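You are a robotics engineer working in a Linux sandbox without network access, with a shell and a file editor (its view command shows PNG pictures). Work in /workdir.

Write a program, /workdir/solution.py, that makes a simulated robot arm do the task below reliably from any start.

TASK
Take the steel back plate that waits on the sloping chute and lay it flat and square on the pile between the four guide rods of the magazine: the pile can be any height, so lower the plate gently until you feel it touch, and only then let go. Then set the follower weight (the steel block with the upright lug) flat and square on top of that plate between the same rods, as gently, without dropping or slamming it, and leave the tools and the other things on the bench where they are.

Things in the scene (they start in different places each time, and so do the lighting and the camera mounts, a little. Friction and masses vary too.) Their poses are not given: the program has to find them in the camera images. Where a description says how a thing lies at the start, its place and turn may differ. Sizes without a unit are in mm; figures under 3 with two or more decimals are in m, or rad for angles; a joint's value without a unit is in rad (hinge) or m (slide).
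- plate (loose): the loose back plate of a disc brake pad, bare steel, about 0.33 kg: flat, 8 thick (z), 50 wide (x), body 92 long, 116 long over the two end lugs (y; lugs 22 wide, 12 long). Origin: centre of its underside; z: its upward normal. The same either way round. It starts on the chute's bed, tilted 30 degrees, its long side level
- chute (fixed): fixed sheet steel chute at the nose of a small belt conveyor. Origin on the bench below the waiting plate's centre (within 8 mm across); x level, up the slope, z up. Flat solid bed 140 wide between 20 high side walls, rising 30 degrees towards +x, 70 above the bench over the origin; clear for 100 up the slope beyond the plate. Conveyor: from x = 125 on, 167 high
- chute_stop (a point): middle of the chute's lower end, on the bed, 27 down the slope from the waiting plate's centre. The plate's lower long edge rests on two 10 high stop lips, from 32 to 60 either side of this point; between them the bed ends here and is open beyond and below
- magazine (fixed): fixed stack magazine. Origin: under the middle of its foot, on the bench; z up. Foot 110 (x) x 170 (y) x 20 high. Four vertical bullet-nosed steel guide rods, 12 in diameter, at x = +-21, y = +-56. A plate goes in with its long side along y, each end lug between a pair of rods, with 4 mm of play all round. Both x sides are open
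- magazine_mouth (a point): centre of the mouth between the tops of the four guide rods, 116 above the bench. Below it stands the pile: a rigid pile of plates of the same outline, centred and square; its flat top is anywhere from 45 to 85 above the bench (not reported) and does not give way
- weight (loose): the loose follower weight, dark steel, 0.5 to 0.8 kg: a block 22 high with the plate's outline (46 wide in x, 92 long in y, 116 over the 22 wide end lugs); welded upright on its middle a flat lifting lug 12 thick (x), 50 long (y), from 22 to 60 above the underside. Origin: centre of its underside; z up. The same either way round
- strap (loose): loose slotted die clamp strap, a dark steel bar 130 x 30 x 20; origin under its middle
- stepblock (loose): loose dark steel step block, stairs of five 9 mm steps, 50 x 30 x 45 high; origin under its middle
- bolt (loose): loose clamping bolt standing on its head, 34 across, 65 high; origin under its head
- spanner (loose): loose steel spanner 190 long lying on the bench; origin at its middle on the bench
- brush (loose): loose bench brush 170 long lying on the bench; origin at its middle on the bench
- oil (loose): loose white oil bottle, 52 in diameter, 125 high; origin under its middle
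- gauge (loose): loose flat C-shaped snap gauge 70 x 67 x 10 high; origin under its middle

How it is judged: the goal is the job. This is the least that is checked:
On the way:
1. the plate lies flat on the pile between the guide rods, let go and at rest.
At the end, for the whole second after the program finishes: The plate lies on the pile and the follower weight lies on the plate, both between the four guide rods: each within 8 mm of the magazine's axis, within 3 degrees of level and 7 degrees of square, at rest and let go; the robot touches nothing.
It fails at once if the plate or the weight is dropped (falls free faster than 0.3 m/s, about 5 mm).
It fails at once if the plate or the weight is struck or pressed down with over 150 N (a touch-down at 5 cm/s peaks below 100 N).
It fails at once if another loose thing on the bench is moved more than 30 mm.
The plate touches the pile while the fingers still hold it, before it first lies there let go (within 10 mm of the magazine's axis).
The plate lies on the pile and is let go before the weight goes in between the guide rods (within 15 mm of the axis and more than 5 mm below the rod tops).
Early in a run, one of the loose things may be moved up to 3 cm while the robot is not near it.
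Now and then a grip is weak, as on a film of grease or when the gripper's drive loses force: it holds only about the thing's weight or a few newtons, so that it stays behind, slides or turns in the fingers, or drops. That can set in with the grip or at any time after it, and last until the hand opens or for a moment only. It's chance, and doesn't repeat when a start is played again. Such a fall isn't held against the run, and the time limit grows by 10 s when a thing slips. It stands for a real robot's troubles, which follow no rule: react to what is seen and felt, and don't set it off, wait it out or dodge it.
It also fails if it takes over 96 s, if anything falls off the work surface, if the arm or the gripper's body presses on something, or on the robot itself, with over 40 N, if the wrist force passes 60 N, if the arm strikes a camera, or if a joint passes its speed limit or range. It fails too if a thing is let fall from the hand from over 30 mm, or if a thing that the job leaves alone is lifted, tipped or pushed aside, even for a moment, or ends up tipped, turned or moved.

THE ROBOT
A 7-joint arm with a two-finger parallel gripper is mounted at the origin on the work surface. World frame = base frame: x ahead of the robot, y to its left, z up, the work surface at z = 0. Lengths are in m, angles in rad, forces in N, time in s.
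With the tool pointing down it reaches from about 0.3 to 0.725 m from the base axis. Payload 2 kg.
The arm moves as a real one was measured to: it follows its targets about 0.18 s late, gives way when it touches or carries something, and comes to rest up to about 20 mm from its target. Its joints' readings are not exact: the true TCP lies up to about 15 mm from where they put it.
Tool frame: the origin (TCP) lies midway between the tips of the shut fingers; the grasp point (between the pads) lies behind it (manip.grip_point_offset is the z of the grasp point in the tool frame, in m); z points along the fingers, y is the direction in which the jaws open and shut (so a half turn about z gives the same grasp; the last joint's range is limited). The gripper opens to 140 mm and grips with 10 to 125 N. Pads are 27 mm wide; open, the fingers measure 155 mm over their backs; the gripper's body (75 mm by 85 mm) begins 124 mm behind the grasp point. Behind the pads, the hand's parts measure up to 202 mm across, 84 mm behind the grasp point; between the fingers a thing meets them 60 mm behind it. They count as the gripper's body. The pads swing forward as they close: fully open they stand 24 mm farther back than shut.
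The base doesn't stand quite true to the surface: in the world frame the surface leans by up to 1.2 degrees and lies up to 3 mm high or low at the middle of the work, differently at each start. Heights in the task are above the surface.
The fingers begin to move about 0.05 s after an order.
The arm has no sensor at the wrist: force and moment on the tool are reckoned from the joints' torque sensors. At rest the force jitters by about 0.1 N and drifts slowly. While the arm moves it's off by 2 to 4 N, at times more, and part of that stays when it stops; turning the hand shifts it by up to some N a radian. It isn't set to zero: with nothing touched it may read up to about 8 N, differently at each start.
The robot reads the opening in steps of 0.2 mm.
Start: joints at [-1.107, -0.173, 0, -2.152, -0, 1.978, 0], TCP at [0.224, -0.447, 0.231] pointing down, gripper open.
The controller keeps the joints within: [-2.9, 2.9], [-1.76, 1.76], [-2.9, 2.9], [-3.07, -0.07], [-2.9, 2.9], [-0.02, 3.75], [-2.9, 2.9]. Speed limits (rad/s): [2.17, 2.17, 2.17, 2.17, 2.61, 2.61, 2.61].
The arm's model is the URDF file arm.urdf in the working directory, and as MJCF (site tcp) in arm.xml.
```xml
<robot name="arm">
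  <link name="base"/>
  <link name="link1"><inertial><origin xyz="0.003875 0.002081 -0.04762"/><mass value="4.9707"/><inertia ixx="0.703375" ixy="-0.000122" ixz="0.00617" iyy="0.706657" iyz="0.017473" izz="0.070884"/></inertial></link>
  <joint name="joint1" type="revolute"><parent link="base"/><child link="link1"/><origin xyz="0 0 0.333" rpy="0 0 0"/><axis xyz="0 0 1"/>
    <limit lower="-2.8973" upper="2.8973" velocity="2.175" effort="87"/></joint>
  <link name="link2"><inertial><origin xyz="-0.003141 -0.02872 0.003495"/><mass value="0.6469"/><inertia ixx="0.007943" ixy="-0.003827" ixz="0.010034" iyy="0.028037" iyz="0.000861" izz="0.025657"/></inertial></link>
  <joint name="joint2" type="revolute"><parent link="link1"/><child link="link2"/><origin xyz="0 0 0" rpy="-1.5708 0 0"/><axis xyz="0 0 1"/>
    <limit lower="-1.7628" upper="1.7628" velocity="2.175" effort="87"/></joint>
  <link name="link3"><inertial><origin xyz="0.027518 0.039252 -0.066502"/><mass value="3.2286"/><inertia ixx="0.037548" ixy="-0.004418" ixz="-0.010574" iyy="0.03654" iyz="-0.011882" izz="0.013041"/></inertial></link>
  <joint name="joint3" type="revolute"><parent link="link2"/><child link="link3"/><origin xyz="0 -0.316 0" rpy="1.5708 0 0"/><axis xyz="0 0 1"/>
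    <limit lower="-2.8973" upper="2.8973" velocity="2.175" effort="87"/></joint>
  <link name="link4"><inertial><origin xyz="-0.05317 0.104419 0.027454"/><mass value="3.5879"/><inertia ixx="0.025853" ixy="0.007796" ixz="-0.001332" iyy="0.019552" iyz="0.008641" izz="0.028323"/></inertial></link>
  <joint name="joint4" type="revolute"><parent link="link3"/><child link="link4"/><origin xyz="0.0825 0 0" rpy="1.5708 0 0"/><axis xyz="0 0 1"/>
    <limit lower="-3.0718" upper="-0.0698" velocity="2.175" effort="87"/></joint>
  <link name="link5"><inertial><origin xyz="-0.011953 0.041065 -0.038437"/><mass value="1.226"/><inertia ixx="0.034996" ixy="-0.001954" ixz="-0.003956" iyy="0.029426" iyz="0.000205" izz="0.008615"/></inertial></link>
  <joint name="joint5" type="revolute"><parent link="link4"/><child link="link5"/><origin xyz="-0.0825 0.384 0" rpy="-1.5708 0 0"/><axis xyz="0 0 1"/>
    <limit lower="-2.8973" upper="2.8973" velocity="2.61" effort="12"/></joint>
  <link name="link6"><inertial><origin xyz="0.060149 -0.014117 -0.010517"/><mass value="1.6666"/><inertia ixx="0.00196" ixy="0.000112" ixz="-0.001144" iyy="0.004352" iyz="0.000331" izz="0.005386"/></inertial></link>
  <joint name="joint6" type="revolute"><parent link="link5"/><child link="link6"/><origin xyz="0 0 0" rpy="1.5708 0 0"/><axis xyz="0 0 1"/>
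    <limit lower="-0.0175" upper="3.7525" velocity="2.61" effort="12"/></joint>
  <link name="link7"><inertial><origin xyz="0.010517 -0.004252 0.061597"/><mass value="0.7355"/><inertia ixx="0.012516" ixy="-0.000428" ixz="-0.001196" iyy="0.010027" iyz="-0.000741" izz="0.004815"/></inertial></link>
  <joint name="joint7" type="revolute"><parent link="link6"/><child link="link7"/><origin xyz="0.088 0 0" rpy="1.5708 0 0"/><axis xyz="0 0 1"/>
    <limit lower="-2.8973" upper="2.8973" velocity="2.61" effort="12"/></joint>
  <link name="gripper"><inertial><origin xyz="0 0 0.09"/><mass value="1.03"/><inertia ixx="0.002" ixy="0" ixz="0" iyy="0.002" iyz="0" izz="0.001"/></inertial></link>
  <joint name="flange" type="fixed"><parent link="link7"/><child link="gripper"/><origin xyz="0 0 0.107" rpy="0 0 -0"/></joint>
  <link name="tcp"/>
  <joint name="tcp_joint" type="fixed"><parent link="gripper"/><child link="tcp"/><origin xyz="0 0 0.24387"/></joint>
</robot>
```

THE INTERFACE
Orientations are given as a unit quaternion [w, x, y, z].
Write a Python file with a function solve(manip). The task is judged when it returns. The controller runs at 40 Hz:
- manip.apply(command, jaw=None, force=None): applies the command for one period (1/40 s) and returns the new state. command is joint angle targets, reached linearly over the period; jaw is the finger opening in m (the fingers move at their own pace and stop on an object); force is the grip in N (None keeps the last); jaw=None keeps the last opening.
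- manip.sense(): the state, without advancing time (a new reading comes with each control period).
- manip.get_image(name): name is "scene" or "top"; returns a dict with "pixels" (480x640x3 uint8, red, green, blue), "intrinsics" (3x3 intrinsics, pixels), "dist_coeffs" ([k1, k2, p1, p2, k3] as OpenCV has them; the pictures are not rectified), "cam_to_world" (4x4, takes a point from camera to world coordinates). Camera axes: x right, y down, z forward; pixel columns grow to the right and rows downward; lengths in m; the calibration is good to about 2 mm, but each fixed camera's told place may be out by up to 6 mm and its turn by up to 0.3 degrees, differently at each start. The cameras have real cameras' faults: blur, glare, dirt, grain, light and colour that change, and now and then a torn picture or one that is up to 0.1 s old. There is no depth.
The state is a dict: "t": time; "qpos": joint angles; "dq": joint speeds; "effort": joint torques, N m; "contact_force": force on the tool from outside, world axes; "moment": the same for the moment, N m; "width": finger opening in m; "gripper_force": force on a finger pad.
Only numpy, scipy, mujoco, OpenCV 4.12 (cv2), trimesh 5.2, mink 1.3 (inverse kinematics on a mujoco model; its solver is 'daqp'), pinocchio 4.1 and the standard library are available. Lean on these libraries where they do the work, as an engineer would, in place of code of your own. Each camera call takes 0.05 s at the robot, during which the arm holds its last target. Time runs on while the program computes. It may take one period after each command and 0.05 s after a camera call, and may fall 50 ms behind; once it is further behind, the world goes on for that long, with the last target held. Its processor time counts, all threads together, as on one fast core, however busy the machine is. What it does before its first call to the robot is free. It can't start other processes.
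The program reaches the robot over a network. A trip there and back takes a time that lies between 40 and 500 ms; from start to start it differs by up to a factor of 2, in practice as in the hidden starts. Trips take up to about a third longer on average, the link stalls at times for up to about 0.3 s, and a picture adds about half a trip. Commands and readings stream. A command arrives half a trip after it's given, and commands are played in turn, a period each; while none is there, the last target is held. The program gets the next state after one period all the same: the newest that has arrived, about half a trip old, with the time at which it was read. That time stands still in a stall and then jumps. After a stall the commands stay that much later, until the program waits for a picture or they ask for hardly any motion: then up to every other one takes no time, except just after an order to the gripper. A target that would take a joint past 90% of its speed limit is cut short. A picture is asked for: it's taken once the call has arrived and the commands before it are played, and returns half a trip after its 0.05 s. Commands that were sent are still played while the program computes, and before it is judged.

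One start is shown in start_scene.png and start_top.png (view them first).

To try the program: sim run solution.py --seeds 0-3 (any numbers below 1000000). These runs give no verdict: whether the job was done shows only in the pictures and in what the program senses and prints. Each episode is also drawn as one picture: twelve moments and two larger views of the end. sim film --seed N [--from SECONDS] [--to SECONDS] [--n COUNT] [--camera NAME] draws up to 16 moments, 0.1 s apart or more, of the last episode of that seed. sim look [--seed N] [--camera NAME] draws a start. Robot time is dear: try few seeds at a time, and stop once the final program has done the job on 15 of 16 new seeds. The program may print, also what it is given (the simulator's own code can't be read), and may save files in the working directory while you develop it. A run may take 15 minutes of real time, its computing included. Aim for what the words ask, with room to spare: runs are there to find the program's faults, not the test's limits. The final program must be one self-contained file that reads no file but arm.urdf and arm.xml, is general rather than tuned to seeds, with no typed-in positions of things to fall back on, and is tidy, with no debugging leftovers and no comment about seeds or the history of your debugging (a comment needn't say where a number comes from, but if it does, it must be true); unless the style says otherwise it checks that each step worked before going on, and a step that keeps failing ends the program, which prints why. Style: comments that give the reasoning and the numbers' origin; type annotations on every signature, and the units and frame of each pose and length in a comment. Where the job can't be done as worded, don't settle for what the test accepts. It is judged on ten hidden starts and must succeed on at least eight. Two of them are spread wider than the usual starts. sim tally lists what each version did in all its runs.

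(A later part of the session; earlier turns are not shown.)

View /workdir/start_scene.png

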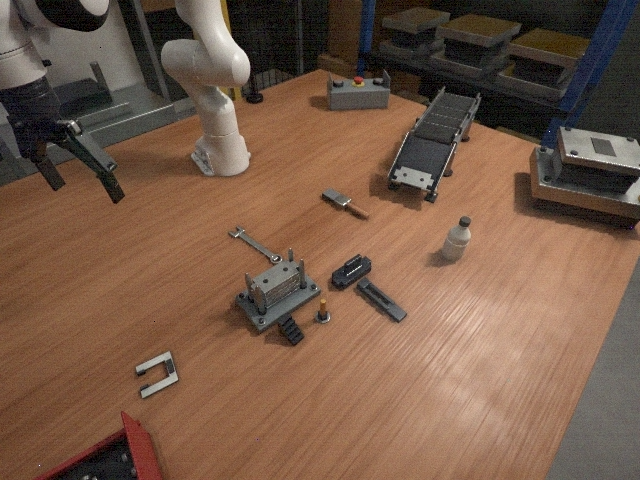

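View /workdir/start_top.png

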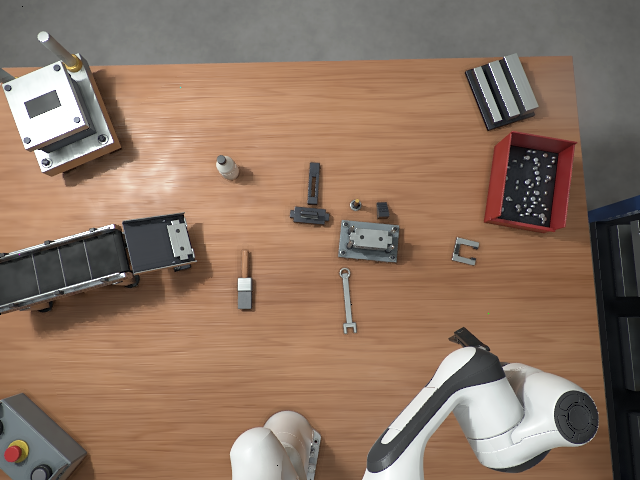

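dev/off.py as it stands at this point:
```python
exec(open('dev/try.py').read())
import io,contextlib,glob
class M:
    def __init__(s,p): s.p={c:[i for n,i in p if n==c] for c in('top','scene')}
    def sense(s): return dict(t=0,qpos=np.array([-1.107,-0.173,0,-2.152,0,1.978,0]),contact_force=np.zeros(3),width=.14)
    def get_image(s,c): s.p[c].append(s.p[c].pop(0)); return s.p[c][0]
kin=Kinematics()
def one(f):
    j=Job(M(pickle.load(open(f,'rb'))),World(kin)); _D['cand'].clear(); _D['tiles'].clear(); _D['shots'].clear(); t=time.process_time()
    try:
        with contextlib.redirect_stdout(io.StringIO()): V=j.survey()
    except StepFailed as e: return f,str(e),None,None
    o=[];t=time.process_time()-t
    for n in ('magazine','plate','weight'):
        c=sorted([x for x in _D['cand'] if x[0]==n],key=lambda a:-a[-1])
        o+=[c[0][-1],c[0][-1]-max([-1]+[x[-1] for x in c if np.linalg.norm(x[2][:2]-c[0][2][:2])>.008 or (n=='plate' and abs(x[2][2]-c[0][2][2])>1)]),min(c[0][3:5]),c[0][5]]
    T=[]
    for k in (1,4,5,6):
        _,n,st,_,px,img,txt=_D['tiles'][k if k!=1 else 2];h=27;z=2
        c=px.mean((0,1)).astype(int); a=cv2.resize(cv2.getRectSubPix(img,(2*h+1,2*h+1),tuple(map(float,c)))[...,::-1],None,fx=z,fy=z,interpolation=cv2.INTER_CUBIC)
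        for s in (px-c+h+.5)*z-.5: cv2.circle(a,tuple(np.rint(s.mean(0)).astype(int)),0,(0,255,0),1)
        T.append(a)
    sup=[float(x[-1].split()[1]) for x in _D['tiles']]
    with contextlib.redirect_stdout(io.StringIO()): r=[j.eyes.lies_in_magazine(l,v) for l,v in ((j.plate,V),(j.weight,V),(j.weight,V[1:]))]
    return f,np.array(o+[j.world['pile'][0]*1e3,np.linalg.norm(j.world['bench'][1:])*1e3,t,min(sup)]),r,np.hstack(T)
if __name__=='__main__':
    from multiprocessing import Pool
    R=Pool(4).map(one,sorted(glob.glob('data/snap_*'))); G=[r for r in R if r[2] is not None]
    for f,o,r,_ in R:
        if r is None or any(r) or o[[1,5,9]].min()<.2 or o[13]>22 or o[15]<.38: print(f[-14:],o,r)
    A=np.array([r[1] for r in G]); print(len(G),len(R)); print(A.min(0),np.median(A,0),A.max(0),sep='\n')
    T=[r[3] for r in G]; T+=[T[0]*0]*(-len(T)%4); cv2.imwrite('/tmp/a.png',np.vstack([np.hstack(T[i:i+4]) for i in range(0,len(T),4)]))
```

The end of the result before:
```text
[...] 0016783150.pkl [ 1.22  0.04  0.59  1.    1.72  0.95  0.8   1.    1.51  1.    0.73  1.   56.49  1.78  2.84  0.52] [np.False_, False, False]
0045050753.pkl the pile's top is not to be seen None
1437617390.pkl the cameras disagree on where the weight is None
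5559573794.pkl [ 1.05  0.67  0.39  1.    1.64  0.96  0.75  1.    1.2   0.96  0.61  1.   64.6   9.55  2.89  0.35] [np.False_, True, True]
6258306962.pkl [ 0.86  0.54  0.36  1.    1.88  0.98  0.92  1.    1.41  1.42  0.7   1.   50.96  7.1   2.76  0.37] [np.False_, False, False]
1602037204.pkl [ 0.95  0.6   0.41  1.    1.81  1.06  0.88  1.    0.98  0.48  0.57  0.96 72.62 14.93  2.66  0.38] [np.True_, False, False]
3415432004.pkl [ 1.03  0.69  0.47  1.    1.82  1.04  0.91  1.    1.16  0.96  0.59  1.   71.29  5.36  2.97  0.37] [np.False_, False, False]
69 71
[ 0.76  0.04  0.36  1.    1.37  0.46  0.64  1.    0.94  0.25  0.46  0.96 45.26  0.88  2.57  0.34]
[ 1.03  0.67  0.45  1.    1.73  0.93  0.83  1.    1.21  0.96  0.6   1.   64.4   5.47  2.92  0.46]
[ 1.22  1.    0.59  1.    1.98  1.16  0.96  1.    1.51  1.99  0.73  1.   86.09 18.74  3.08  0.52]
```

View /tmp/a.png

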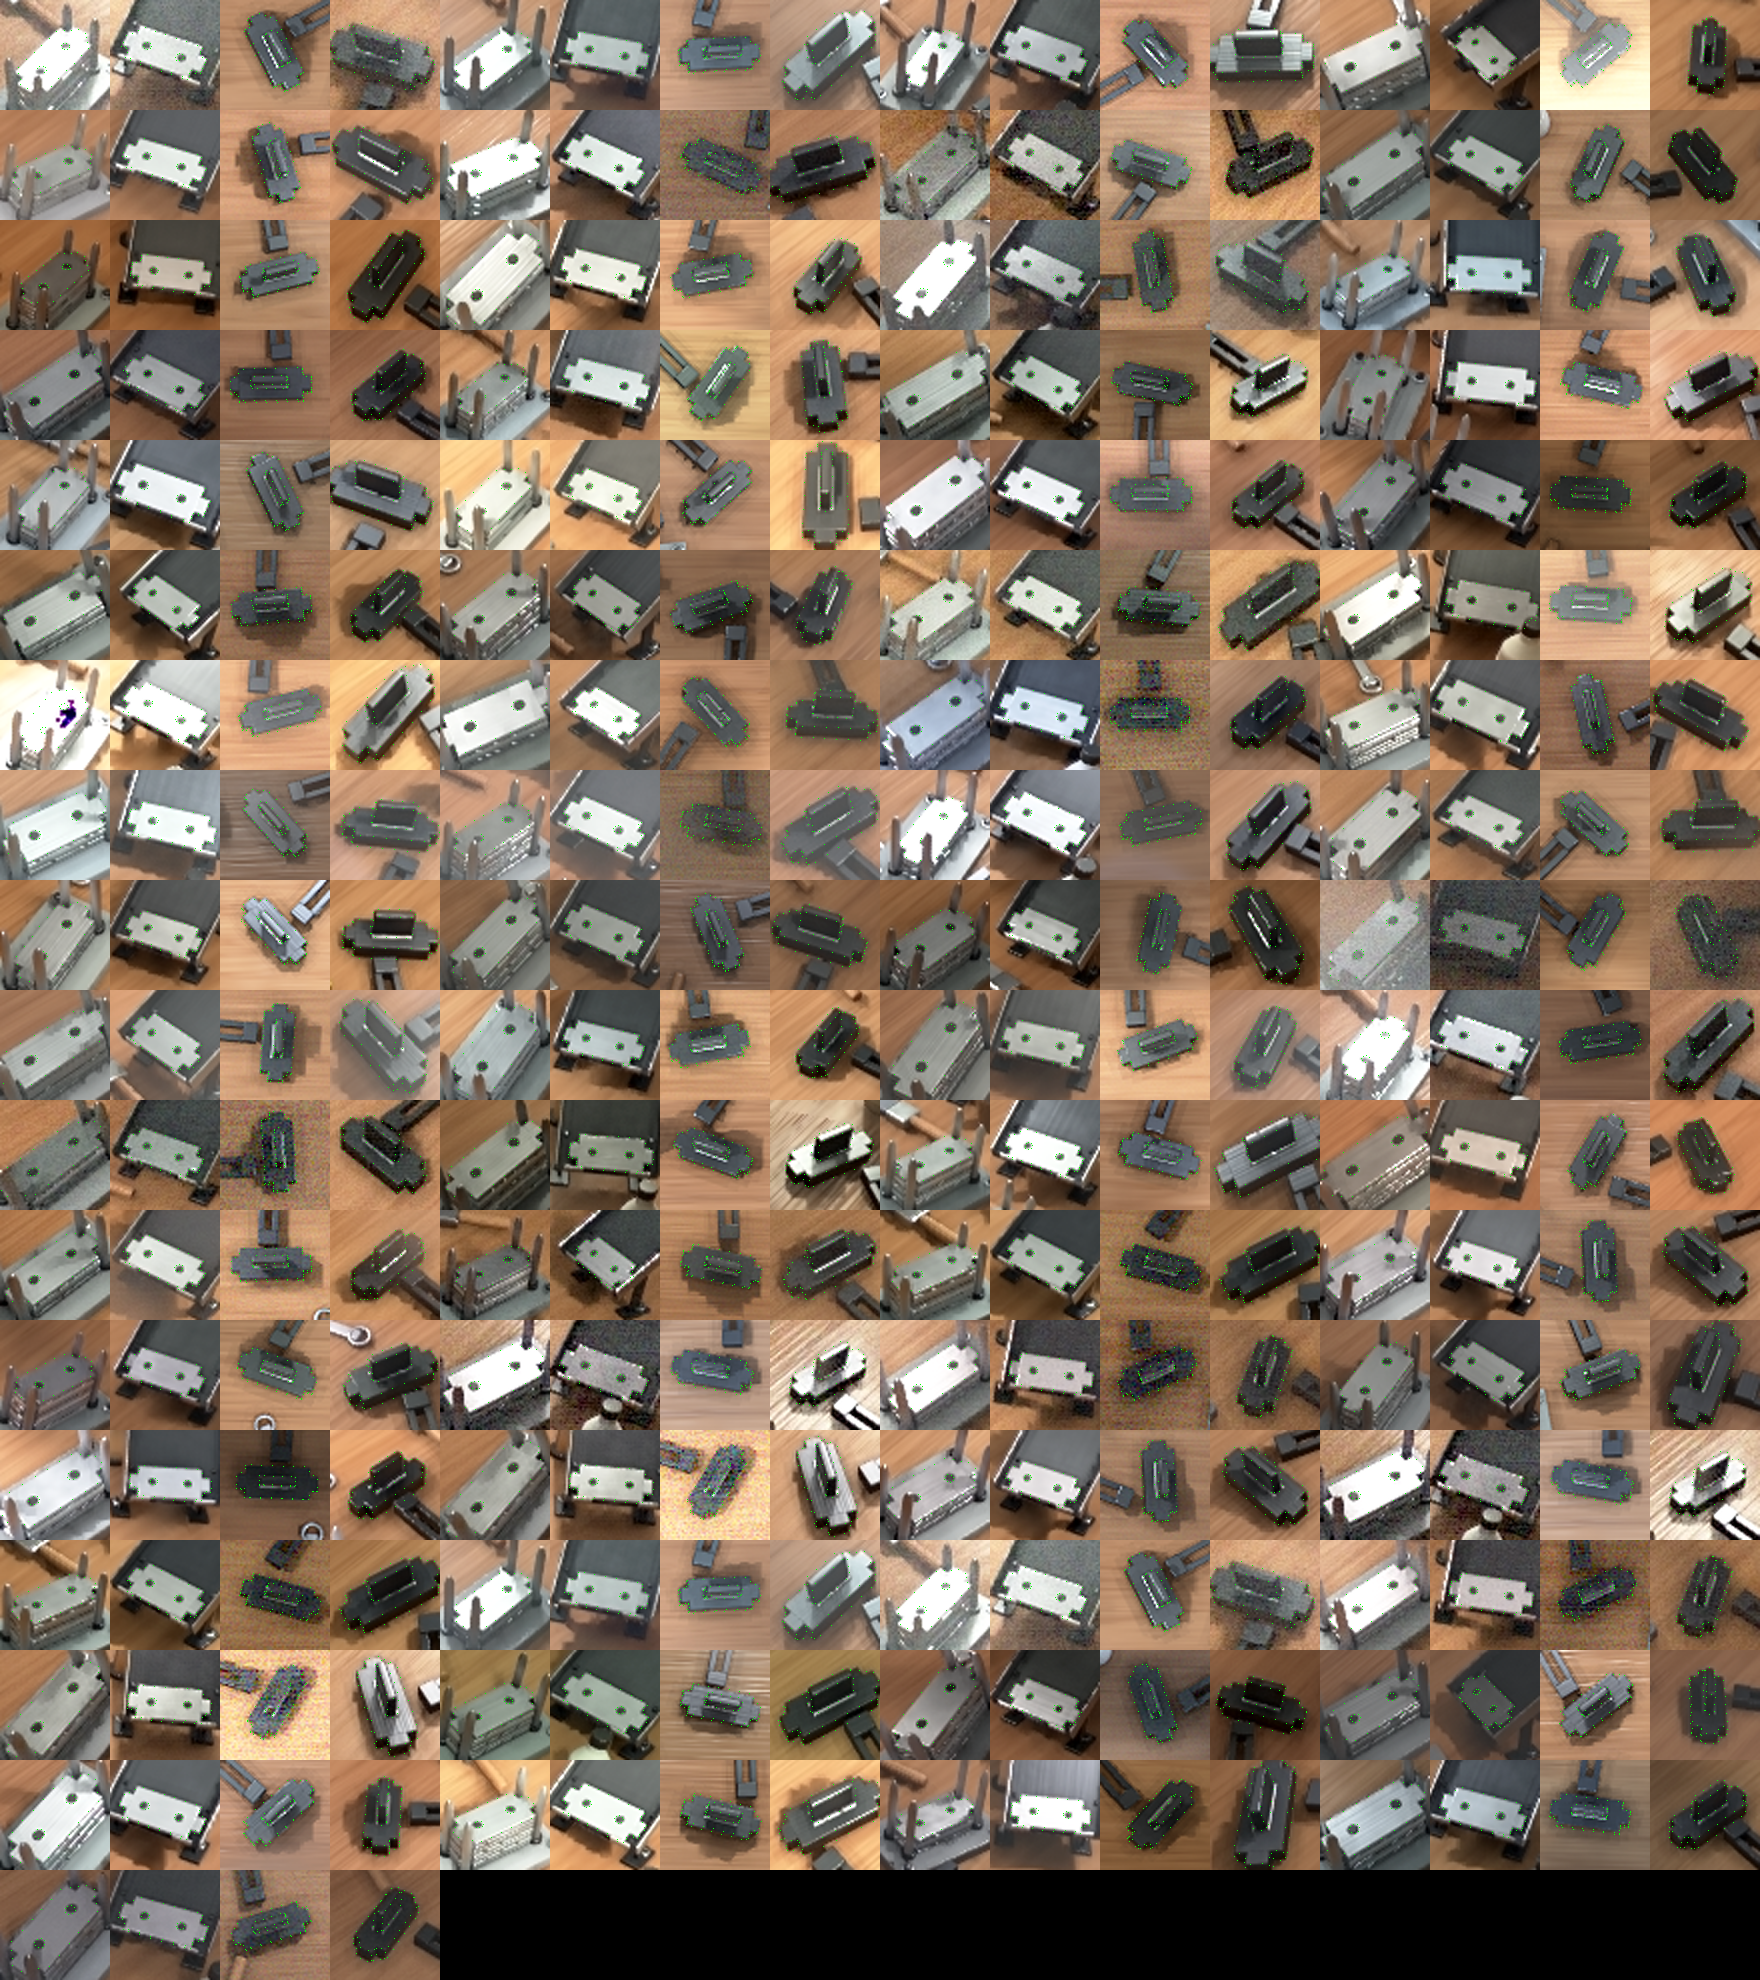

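```bash
cd /workdir; cat > dev/a7.py <<'E'
exec(open('dev/off.py').read().split("if __name__")[0])
import sys
rows=[]
for k in sys.argv[1:]:
    f=glob.glob('data/snap_*'+k+'.pkl')[0]; print(k)
    j=Job(M(pickle.load(open(f,'rb'))),World(kin)); _D['tiles'].clear(); _D['cand'].clear(); j.arm.log=[1]
    try: V=j.survey(); j.eyes.lies_in_magazine(j.plate,V)
    except StepFailed as e: print(e,j.world.last)
    print([(c[2]*100,np.array(c[3:])) for c in _D['cand'] if c[0]=='magazine' and c[-1]>.7])
    T=[]
    for i in (0,1,2,5,6):
        _,n,st,_,px,img,txt=_D['tiles'][min(i,len(_D['tiles'])-1)];h=46;z=4
        c=px.mean((0,1)).astype(int); a=cv2.resize(cv2.getRectSubPix(img,(2*h+1,2*h+1),tuple(map(float,c)))[...,::-1],None,fx=z,fy=z,interpolation=cv2.INTER_CUBIC)
        for s in (px-c+h+.5)*z-.5: cv2.circle(a,tuple(np.rint(s.mean(0)).astype(int)),0,(0,255,0),2)
        T.append(a)
    rows.append(np.hstack(T))
cv2.imwrite('/tmp/a.png',np.vstack(rows))
E
python dev/a7.py 0045050753 1437617390 4722743266 1602037204 9540168539 | grep -v plate
```

View /tmp/a.png

```text
0045050753
0.0 top mag 0.72 [-0.88  0.35] 0.004 
0.0 scene mag 0.47 [-3.47 -2.77] 0.008 
0.0 scene pile 0.32 [ 0.12 -0.47] -0.018 False
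the pile's top is not to be seen (array([-3.42, -2.76,  0.01]), array([2.32, 2.05, 0.03]))
[(array([55.86,  2.46, 20.94]), array([0.71, 0.47, 1.  , 0.07, 1.15])), (array([56.15,  1.27, 20.94]), array([0.54, 0.47, 0.97, 0.09, 0.91]))]
1437617390
0.0 top mag 0.60 [-0.53  0.42] 0.000 
0.0 scene mag 0.36 [-2.53 -0.47] -0.009 
0.0 scene pile 0.82 [ 0.12 -0.94] 0.001 
0.0 top weight 0.62 [-1.   -2.12] 0.000 
0.0 scene weight 0.64 [3.12 4.  ] -0.023 False
the cameras disagree on where the weight is (array([ 3.03,  4.02, -0.02]), array([0.76, 0.85, 0.03]))
[(array([ 54.91, -30.94,  10.47]), array([0.6 , 0.36, 1.  , 0.28, 0.82]))]
4722743266
0.0 top mag 0.73 [-1.12  0.65] 0.000 
0.0 scene mag 0.42 [ 4.12 -6.23] 0.003 
0.0 scene pile 0.96 [0.35 0.35] 0.007 
0.0 top weight 0.52 [0.   0.23] -0.006 
0.0 scene weight 0.54 [0.65 3.12] 0.012 
0.0 top pile 0.86 [ 1.   -1.23] -0.006 inmag
0.0 scene pile 0.97 [0.   0.12] 0.012 inmag
0.0 inmag mm [ 2.87 -2.38  0.23  5.65]
[(array([ 55.15, -25.62,  20.94]), array([0.73, 0.42, 1.  , 0.04, 1.12]))]
1602037204
0.0 top mag 0.62 [0.35 0.77] 0.000 
0.0 scene mag 0.42 [-1.88 -5.23] -0.011 
0.0 scene pile 0.38 [-0.35 -0.82] 0.001 
0.0 top weight 0.57 [-0.58  0.77] 0.000 
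0.0 scene weight 0.62 [-1.58  6.35] 0.006 
0.0 top pile 0.93 [ 0.77 -1.47] 0.013 inmag
0.0 scene pile 0.41 [-0.3   0.23] -0.024 inmag
0.0 inmag mm [ 3.28 -2.34 -0.36  4.91]
[(array([ 61.83,  -1.4 , 303.69]), array([0.61, 0.41, 1.  , 0.16, 0.95]))]
9540168539
0.0 top mag 0.61 [-1.23 -0.12] 0.000 
0.0 scene mag 0.49 [-6.12 -1.88] 0.004 
0.0 scene pile 0.37 [0.   0.23] 0.001 
0.0 top weight 0.62 [-1.12  0.53] 0.000 
0.0 scene weight 0.67 [-0.77 -0.77] 0.029 
0.0 top pile 0.82 [0.23 0.12] 0.006 inmag
0.0 scene pile 0.38 [0.12 1.  ] 0.006 inmag
0.0 inmag mm [ 0.24 -0.3   8.11  0.33]
[(array([54.28,  2.  ,  0.  ]), array([0.61, 0.5 , 1.  , 0.07, 1.07])), (array([54.29,  1.13,  0.  ]), array([0.5 , 0.5 , 1.  , 0.07, 0.97]))]
```

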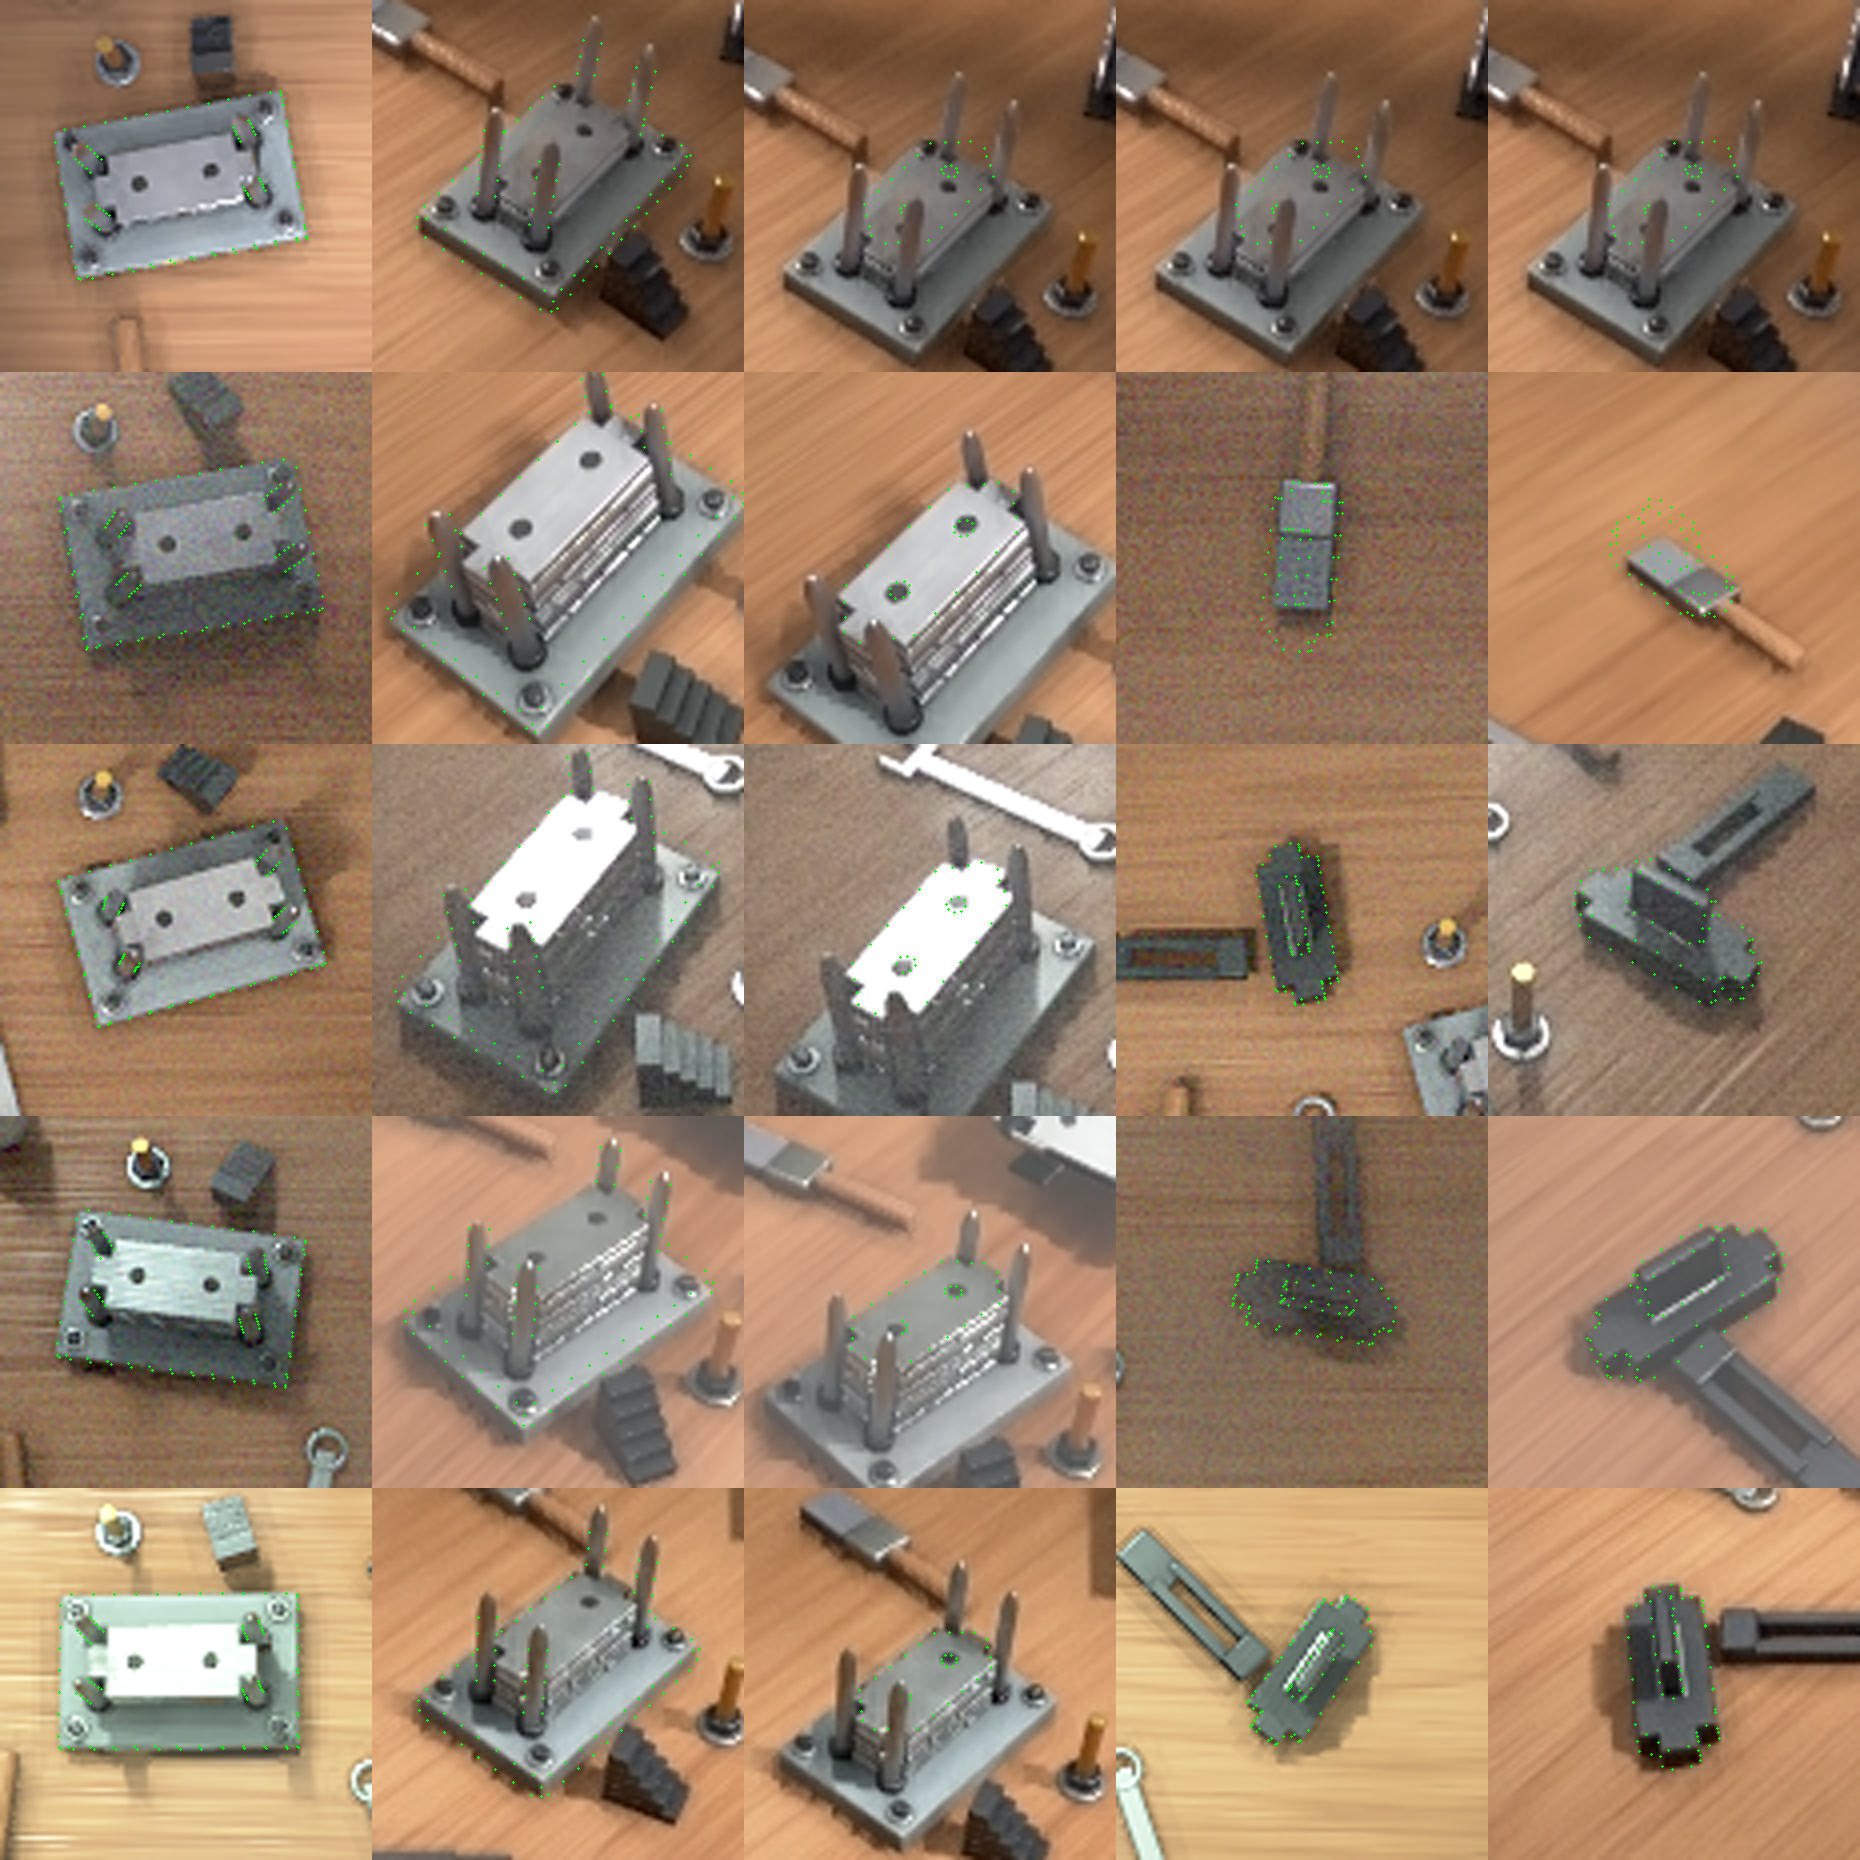

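```bash
cd /workdir; cat > dev/a8.py <<'E'
exec(open('dev/off.py').read().split("if __name__")[0])
def g(f):
    p=pickle.load(open(f,'rb')); j=Job(M(p),World(kin)); _D['cand'].clear()
    try:
        with contextlib.redirect_stdout(io.StringIO()): V=j.survey()
    except StepFailed:
        if '1437617390' in f:
            for c in _D['cand']:
                if c[0]=='weight': print(c[2],np.array(c[3:]))
            cv2.imwrite('/tmp/t.png',p[0][1]['pixels'][...,::-1])
        return
    w=j.world; P=w.place(w.state,'magazine')
    if P[0,0]<0: P=P@HALF_TURN
    out=[]
    u,v=np.meshgrid(np.arange(-.1,.1,.0004),np.arange(-.07,.07,.0004))
    for k,pts in ((0,np.dstack([v,u,0*u+.024])),(1,np.dstack([v,u,0*u+.024])),(1,np.dstack([0*u+.021,u,.07-v]))):
        out.append(cv2.remap(p[k][1]['pixels'],V[k].project(w.camera(w.state,V[k]),transform(P,pts)).astype('f4'),None,cv2.INTER_CUBIC)[...,::-1])
    return np.hstack(out)
from multiprocessing import Pool
A=np.mean([a for a in Pool(4).map(g,sorted(glob.glob('data/snap_1?????*'))) if a is not None],0).astype('u1')
for k in range(3):
  for x in range(0,500,25):
    for y in range(0,350,25): A[y,k*500+x]=(0,255,0)
cv2.imwrite('/tmp/a.png',np.vstack([A,cv2.resize(cv2.imread('/tmp/t.png')[130:330,150:525],None,fx=4,fy=4)]))
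E
OMP_NUM_THREADS=1 python dev/a8.py
```

View /tmp/a.png

```text
[ 0.77 -0.05  3.04] [ 0.28  0.22  0.17  0.22 -1.28]
[ 0.77 -0.08  3.04] [ 0.28  0.27  0.2   0.22 -1.16]
[ 0.77 -0.09  3.04] [ 0.28  0.24  0.21  0.21 -1.15]
[ 0.78 -0.11  0.  ] [ 0.3   0.3   0.25  0.22 -1.02]
[ 0.42 -0.12  1.68] [ 0.41  0.39  0.43  0.2  -0.45]
[ 0.75 -0.12  3.04] [ 0.29  0.25  0.18  0.19 -1.2 ]
[ 0.75 -0.09  3.04] [ 0.24  0.27  0.23  0.17 -1.11]
[0.36 0.1  1.47] [0.62 0.63 0.8  0.08 0.82]
[0.78 0.02 3.04] [ 0.26  0.24  0.2   0.21 -1.21]
[ 0.38 -0.12  1.57] [ 0.51  0.46  0.49  0.11 -0.1 ]
```

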